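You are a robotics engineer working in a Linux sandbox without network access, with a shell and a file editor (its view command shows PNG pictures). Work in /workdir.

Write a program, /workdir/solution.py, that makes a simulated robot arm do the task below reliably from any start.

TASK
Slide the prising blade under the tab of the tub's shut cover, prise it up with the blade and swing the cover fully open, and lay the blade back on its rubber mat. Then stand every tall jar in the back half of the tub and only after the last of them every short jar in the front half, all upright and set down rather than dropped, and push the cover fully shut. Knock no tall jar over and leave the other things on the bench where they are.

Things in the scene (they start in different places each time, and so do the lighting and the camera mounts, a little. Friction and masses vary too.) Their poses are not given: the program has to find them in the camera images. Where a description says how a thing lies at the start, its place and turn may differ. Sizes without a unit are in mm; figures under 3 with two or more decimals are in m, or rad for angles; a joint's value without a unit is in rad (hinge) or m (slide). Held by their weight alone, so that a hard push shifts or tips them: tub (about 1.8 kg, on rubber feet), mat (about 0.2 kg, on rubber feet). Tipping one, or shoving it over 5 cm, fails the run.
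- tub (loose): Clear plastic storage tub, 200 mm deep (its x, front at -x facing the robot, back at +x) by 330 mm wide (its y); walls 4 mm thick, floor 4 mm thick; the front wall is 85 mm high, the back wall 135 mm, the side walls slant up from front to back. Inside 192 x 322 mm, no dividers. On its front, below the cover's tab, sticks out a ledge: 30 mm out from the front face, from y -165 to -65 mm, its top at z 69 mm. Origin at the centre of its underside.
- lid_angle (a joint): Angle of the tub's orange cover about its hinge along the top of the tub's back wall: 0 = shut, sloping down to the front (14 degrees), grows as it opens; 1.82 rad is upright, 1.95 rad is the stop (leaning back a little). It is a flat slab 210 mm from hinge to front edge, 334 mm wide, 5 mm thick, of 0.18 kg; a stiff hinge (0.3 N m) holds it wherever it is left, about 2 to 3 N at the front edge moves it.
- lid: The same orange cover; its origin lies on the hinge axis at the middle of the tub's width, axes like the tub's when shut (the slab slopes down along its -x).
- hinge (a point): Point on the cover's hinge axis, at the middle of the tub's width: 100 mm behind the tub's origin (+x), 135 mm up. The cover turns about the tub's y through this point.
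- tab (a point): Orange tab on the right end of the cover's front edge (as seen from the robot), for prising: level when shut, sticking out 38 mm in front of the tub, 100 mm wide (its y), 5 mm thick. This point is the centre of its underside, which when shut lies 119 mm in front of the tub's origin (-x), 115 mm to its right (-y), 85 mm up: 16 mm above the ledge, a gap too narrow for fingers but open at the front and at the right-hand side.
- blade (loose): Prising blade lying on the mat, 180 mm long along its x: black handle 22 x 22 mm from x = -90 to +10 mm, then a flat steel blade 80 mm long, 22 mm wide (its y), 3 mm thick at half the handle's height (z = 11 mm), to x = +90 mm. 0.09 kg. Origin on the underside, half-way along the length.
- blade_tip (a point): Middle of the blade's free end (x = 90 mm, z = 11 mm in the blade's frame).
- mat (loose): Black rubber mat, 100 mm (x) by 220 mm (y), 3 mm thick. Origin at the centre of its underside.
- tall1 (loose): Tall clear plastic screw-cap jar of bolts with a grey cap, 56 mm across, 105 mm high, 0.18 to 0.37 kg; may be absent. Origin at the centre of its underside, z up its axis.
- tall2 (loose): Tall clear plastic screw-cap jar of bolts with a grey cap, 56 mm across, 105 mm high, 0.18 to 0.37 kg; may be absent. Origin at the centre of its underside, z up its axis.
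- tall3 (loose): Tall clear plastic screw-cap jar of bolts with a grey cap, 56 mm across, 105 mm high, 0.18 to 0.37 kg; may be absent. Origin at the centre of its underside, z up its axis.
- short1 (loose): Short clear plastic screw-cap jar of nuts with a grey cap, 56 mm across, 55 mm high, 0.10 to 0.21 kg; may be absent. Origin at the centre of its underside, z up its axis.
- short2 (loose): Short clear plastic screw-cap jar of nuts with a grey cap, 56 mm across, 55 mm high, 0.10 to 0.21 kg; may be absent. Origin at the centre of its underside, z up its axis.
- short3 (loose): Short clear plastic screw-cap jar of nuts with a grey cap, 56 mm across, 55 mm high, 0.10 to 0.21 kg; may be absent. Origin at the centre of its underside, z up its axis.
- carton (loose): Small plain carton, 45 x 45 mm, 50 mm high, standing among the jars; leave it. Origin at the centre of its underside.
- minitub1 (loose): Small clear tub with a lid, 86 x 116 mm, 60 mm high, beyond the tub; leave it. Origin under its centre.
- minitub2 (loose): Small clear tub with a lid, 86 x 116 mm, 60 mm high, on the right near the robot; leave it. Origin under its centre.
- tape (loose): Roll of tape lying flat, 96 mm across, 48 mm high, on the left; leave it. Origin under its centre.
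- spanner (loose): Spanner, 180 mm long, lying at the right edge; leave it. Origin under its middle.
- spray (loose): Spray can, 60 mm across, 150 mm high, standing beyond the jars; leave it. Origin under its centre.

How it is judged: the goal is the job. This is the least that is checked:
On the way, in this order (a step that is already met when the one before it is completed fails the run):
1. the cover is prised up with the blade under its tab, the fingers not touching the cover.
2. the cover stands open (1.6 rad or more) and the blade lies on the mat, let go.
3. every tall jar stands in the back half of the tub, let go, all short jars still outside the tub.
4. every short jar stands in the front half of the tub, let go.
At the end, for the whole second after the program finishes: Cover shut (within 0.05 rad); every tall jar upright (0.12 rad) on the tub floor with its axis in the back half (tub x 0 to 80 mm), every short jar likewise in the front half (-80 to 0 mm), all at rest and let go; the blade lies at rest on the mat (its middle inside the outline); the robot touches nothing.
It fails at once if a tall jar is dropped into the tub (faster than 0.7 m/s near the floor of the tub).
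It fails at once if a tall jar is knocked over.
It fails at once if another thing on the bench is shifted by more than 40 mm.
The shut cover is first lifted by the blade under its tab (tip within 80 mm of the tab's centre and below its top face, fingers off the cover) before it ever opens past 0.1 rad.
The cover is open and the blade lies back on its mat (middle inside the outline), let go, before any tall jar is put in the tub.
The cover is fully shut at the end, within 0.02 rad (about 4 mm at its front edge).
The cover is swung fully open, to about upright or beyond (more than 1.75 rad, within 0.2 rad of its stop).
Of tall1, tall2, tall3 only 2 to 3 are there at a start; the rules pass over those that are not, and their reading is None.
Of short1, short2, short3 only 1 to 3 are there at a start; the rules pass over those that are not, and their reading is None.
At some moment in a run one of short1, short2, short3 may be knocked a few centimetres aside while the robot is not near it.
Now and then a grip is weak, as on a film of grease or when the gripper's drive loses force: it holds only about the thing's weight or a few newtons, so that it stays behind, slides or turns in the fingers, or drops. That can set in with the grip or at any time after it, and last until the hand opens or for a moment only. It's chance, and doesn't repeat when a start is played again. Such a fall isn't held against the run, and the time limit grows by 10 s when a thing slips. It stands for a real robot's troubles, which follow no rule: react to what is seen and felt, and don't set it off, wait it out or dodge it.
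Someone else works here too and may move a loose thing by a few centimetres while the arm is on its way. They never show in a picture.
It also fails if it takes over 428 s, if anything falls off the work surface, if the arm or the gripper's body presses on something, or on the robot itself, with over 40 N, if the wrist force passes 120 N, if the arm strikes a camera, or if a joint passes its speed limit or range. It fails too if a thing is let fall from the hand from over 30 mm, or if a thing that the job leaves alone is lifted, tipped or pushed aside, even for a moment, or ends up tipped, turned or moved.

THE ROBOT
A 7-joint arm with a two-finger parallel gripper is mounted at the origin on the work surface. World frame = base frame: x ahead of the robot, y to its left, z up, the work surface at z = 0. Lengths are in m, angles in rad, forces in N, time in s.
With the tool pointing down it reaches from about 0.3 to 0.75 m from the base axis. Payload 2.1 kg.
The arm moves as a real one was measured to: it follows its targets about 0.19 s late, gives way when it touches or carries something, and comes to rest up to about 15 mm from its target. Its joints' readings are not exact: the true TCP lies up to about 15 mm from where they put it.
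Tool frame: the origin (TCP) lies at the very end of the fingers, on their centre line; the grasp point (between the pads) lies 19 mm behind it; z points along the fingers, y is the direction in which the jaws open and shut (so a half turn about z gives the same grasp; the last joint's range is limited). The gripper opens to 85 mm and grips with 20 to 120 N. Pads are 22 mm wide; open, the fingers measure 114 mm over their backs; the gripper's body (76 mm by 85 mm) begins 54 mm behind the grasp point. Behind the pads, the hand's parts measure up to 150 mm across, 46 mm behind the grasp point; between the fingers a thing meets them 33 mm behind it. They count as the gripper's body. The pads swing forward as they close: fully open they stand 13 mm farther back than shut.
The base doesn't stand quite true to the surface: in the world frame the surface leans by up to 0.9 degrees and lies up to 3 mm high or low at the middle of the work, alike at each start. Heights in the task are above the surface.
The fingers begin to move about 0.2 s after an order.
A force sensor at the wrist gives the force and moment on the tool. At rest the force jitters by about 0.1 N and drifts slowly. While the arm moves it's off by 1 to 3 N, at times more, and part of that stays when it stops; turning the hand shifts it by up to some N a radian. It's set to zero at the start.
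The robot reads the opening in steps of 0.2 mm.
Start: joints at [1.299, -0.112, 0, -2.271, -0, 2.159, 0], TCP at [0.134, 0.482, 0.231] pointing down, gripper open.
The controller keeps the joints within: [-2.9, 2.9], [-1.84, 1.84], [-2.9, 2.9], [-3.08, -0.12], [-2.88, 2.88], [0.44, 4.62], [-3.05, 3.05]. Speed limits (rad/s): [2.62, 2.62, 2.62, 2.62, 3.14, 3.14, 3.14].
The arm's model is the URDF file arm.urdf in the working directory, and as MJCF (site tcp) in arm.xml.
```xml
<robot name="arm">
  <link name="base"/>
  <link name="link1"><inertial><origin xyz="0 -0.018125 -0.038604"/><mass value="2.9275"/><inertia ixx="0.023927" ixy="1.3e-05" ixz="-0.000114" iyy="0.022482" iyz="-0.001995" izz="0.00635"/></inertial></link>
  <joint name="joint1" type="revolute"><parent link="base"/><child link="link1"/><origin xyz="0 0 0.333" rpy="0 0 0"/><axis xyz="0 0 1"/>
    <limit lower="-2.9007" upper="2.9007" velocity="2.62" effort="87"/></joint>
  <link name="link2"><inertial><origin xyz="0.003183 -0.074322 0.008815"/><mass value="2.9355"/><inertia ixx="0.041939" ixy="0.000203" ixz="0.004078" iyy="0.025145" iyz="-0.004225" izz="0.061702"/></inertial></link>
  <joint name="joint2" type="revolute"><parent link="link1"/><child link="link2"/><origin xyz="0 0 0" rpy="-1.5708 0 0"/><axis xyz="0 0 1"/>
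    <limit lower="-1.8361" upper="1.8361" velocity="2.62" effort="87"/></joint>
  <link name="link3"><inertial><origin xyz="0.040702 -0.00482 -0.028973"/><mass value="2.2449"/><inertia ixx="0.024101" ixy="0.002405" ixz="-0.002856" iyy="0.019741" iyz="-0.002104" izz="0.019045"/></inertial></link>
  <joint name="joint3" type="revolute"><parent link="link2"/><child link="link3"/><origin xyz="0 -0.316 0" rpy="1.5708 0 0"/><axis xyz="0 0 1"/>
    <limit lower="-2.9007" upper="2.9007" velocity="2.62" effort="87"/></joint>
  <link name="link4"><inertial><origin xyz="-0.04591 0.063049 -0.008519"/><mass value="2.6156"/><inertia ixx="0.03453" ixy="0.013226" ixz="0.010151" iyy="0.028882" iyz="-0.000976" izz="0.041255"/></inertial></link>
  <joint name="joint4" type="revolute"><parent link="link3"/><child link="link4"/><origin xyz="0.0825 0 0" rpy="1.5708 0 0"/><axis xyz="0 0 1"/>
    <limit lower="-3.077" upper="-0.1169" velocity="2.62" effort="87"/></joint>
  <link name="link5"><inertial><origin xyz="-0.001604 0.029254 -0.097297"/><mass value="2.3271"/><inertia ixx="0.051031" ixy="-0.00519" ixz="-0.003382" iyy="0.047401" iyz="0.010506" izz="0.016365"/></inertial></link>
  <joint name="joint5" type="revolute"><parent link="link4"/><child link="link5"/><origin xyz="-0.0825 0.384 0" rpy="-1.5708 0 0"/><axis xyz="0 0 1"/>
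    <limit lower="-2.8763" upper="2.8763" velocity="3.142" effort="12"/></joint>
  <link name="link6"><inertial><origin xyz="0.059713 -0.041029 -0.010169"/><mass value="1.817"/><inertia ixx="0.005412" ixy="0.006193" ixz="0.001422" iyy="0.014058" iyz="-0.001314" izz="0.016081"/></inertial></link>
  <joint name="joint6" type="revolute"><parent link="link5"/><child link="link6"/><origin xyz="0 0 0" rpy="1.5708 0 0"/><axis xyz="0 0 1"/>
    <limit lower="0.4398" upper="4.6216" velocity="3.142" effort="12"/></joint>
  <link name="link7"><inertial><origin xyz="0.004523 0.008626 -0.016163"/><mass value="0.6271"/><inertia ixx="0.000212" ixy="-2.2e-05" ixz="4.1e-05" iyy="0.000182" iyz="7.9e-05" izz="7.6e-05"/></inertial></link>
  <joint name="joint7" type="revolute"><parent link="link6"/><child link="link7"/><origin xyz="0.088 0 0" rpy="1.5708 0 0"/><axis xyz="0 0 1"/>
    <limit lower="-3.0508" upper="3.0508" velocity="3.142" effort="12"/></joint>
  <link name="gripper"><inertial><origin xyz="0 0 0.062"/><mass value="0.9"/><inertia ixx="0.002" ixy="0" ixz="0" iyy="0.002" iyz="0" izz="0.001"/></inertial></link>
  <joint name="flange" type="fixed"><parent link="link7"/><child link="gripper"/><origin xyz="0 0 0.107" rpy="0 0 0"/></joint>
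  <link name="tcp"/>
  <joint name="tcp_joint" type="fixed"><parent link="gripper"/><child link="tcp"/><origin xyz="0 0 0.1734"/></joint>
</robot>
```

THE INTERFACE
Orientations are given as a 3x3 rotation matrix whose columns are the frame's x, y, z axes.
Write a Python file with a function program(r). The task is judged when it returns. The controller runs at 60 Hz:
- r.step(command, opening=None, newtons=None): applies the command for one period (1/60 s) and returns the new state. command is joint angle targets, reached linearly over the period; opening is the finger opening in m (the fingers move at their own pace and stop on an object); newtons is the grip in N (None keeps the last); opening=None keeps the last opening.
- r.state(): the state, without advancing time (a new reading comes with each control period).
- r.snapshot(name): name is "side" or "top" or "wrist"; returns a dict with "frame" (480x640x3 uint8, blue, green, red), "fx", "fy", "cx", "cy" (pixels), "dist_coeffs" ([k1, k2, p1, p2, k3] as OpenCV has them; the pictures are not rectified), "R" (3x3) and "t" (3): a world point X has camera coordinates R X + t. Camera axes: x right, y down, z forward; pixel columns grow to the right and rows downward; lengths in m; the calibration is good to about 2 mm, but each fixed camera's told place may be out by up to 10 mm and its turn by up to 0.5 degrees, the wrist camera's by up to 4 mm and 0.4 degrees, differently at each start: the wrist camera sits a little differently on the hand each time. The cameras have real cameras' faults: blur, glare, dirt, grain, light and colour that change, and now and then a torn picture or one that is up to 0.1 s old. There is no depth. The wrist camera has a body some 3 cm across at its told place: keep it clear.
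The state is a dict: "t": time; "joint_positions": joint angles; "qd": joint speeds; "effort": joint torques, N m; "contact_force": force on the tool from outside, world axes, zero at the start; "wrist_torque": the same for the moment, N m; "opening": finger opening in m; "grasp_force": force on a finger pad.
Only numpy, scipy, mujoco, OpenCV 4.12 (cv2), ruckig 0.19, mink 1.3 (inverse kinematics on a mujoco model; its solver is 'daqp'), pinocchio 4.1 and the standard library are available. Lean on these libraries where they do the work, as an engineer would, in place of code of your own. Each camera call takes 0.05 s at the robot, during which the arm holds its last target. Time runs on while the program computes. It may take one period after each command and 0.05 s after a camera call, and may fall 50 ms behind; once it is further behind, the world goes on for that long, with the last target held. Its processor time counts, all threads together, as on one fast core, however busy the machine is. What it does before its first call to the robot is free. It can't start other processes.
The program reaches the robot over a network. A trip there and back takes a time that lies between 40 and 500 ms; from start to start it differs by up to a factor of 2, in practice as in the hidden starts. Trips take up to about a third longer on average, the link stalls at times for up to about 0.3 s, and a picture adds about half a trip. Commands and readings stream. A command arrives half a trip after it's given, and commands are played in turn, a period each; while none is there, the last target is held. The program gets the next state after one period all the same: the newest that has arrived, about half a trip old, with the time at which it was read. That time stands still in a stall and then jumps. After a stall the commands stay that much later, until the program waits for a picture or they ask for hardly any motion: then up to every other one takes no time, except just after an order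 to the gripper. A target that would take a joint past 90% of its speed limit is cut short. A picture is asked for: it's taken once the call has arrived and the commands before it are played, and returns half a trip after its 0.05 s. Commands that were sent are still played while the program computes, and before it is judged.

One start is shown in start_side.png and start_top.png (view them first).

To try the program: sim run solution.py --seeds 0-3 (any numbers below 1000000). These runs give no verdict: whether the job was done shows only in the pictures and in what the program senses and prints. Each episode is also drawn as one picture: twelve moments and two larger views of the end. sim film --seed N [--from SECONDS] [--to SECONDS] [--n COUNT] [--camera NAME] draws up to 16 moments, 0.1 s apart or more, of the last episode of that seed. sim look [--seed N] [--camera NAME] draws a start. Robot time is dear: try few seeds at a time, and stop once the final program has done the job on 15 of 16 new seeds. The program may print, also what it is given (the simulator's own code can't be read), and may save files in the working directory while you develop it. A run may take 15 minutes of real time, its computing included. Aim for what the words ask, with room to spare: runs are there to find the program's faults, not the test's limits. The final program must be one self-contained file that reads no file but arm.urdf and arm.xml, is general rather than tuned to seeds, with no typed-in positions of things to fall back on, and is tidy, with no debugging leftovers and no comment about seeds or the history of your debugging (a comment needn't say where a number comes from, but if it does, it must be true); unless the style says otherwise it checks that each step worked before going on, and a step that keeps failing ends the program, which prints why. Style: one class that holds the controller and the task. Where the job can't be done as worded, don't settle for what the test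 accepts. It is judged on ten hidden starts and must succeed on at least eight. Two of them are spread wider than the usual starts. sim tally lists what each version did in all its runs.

View /workdir/start_side.png

View /workdir/start_top.png

```bash
cd /workdir; ls -la; cat arm.xml; sim --help; nproc; free -g; which python python3; python3 -V
```

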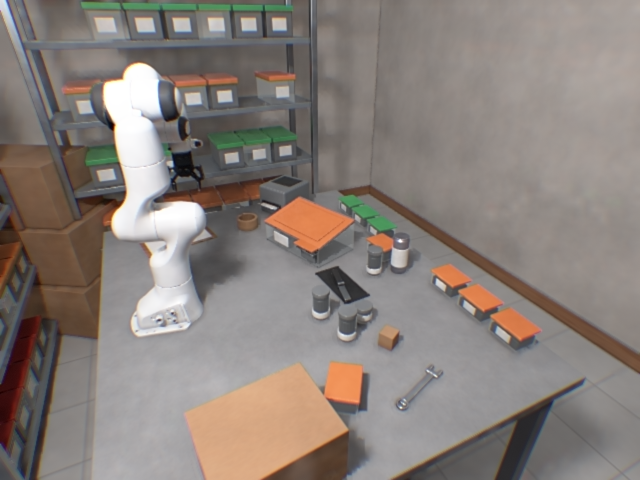

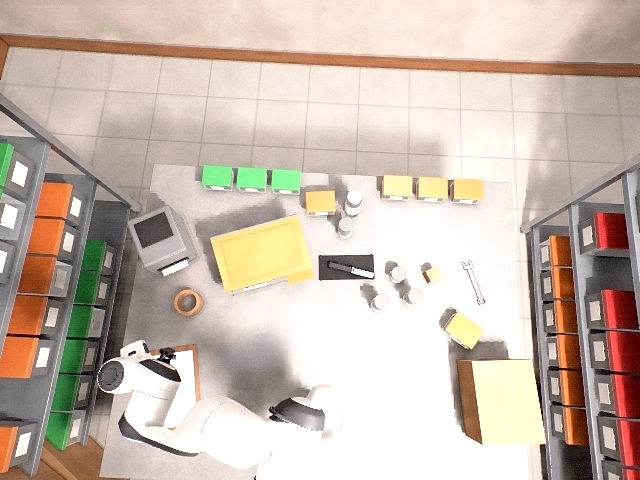

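```text
total 776
drwxr-xr-x  3 agent agent   4096 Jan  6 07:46 .
drwxr-xr-x 23 root  root    4096 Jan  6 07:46 ..
-rw-r--r--  1 agent agent   3548 Jan  1  1970 arm.urdf
-rw-r--r--  1 agent agent   2518 Jan  1  1970 arm.xml
drwxr-xr-x  2 agent agent   4096 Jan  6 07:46 pics
-rw-r--r--  1 agent agent 320188 Jan  1  1970 start_side.png
-rw-r--r--  1 agent agent 448929 Jan  1  1970 start_top.png
<mujoco model="arm">
  <compiler angle="radian" eulerseq="XYZ"/>
  <worldbody>
    <body name="link1" pos="0 0 0.333" euler="0 0 0">
      <joint name="joint1" axis="0 0 1" range="-2.9007 2.9007" armature="0.175"/>
      <inertial pos="0 -0.018125 -0.038604" mass="2.9275" fullinertia="0.023927 0.022482 0.00635 1.3e-05 -0.000114 -0.001995"/>
      <body name="link2" pos="0 0 0" euler="-1.5708 0 0">
        <joint name="joint2" axis="0 0 1" range="-1.8361 1.8361" armature="0.14"/>
        <inertial pos="0.003183 -0.074322 0.008815" mass="2.9355" fullinertia="0.041939 0.025145 0.061702 0.000203 0.004078 -0.004225"/>
        <body name="link3" pos="0 -0.316 0" euler="1.5708 0 0">
          <joint name="joint3" axis="0 0 1" range="-2.9007 2.9007" armature="0.111"/>
          <inertial pos="0.040702 -0.00482 -0.028973" mass="2.2449" fullinertia="0.024101 0.019741 0.019045 0.002405 -0.002856 -0.002104"/>
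          <body name="link4" pos="0.0825 0 0" euler="1.5708 0 0">
            <joint name="joint4" axis="0 0 1" range="-3.077 -0.1169" armature="0.136"/>
            <inertial pos="-0.04591 0.063049 -0.008519" mass="2.6156" fullinertia="0.03453 0.028882 0.041255 0.013226 0.010151 -0.000976"/>
            <body name="link5" pos="-0.0825 0.384 0" euler="-1.5708 0 0">
              <joint name="joint5" axis="0 0 1" range="-2.8763 2.8763" armature="0.0451"/>
              <inertial pos="-0.001604 0.029254 -0.097297" mass="2.3271" fullinertia="0.051031 0.047401 0.016365 -0.00519 -0.003382 0.010506"/>
              <body name="link6" pos="0 0 0" euler="1.5708 0 0">
                <joint name="joint6" axis="0 0 1" range="0.4398 4.6216" armature="0.0313"/>
                <inertial pos="0.059713 -0.041029 -0.010169" mass="1.817" fullinertia="0.005412 0.014058 0.016081 0.006193 0.001422 -0.001314"/>
                <body name="link7" pos="0.088 0 0" euler="1.5708 0 0">
                  <joint name="joint7" axis="0 0 1" range="-3.0508 3.0508" armature="0.0281"/>
                  <inertial pos="0.004523 0.008626 -0.016163" mass="0.6271" fullinertia="0.000212 0.000182 7.6e-05 -2.2e-05 4.1e-05 7.9e-05"/>
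                  <body name="gripper" pos="0 0 0.107" euler="0 0 0">
                    <inertial pos="0 0 0.062" mass="0.9" diaginertia="0.002 0.002 0.001"/>
                    <site name="tcp" pos="0 0 0.1734"/>
                  </body>
                </body>
              </body>
            </body>
          </body>
        </body>
      </body>
    </body>
  </worldbody>
</mujoco>usage: sim [-h] {run,look,film,tally} ...

positional arguments:
  {run,look,film,tally}

options:
  -h, --help            show this help message and exit
4
               total        used        free      shared  buff/cache   available
Mem:               7           0           6           0           0           7
Swap:              0           0           0
/bin/python
/bin/python3
Python 3.13.15
```

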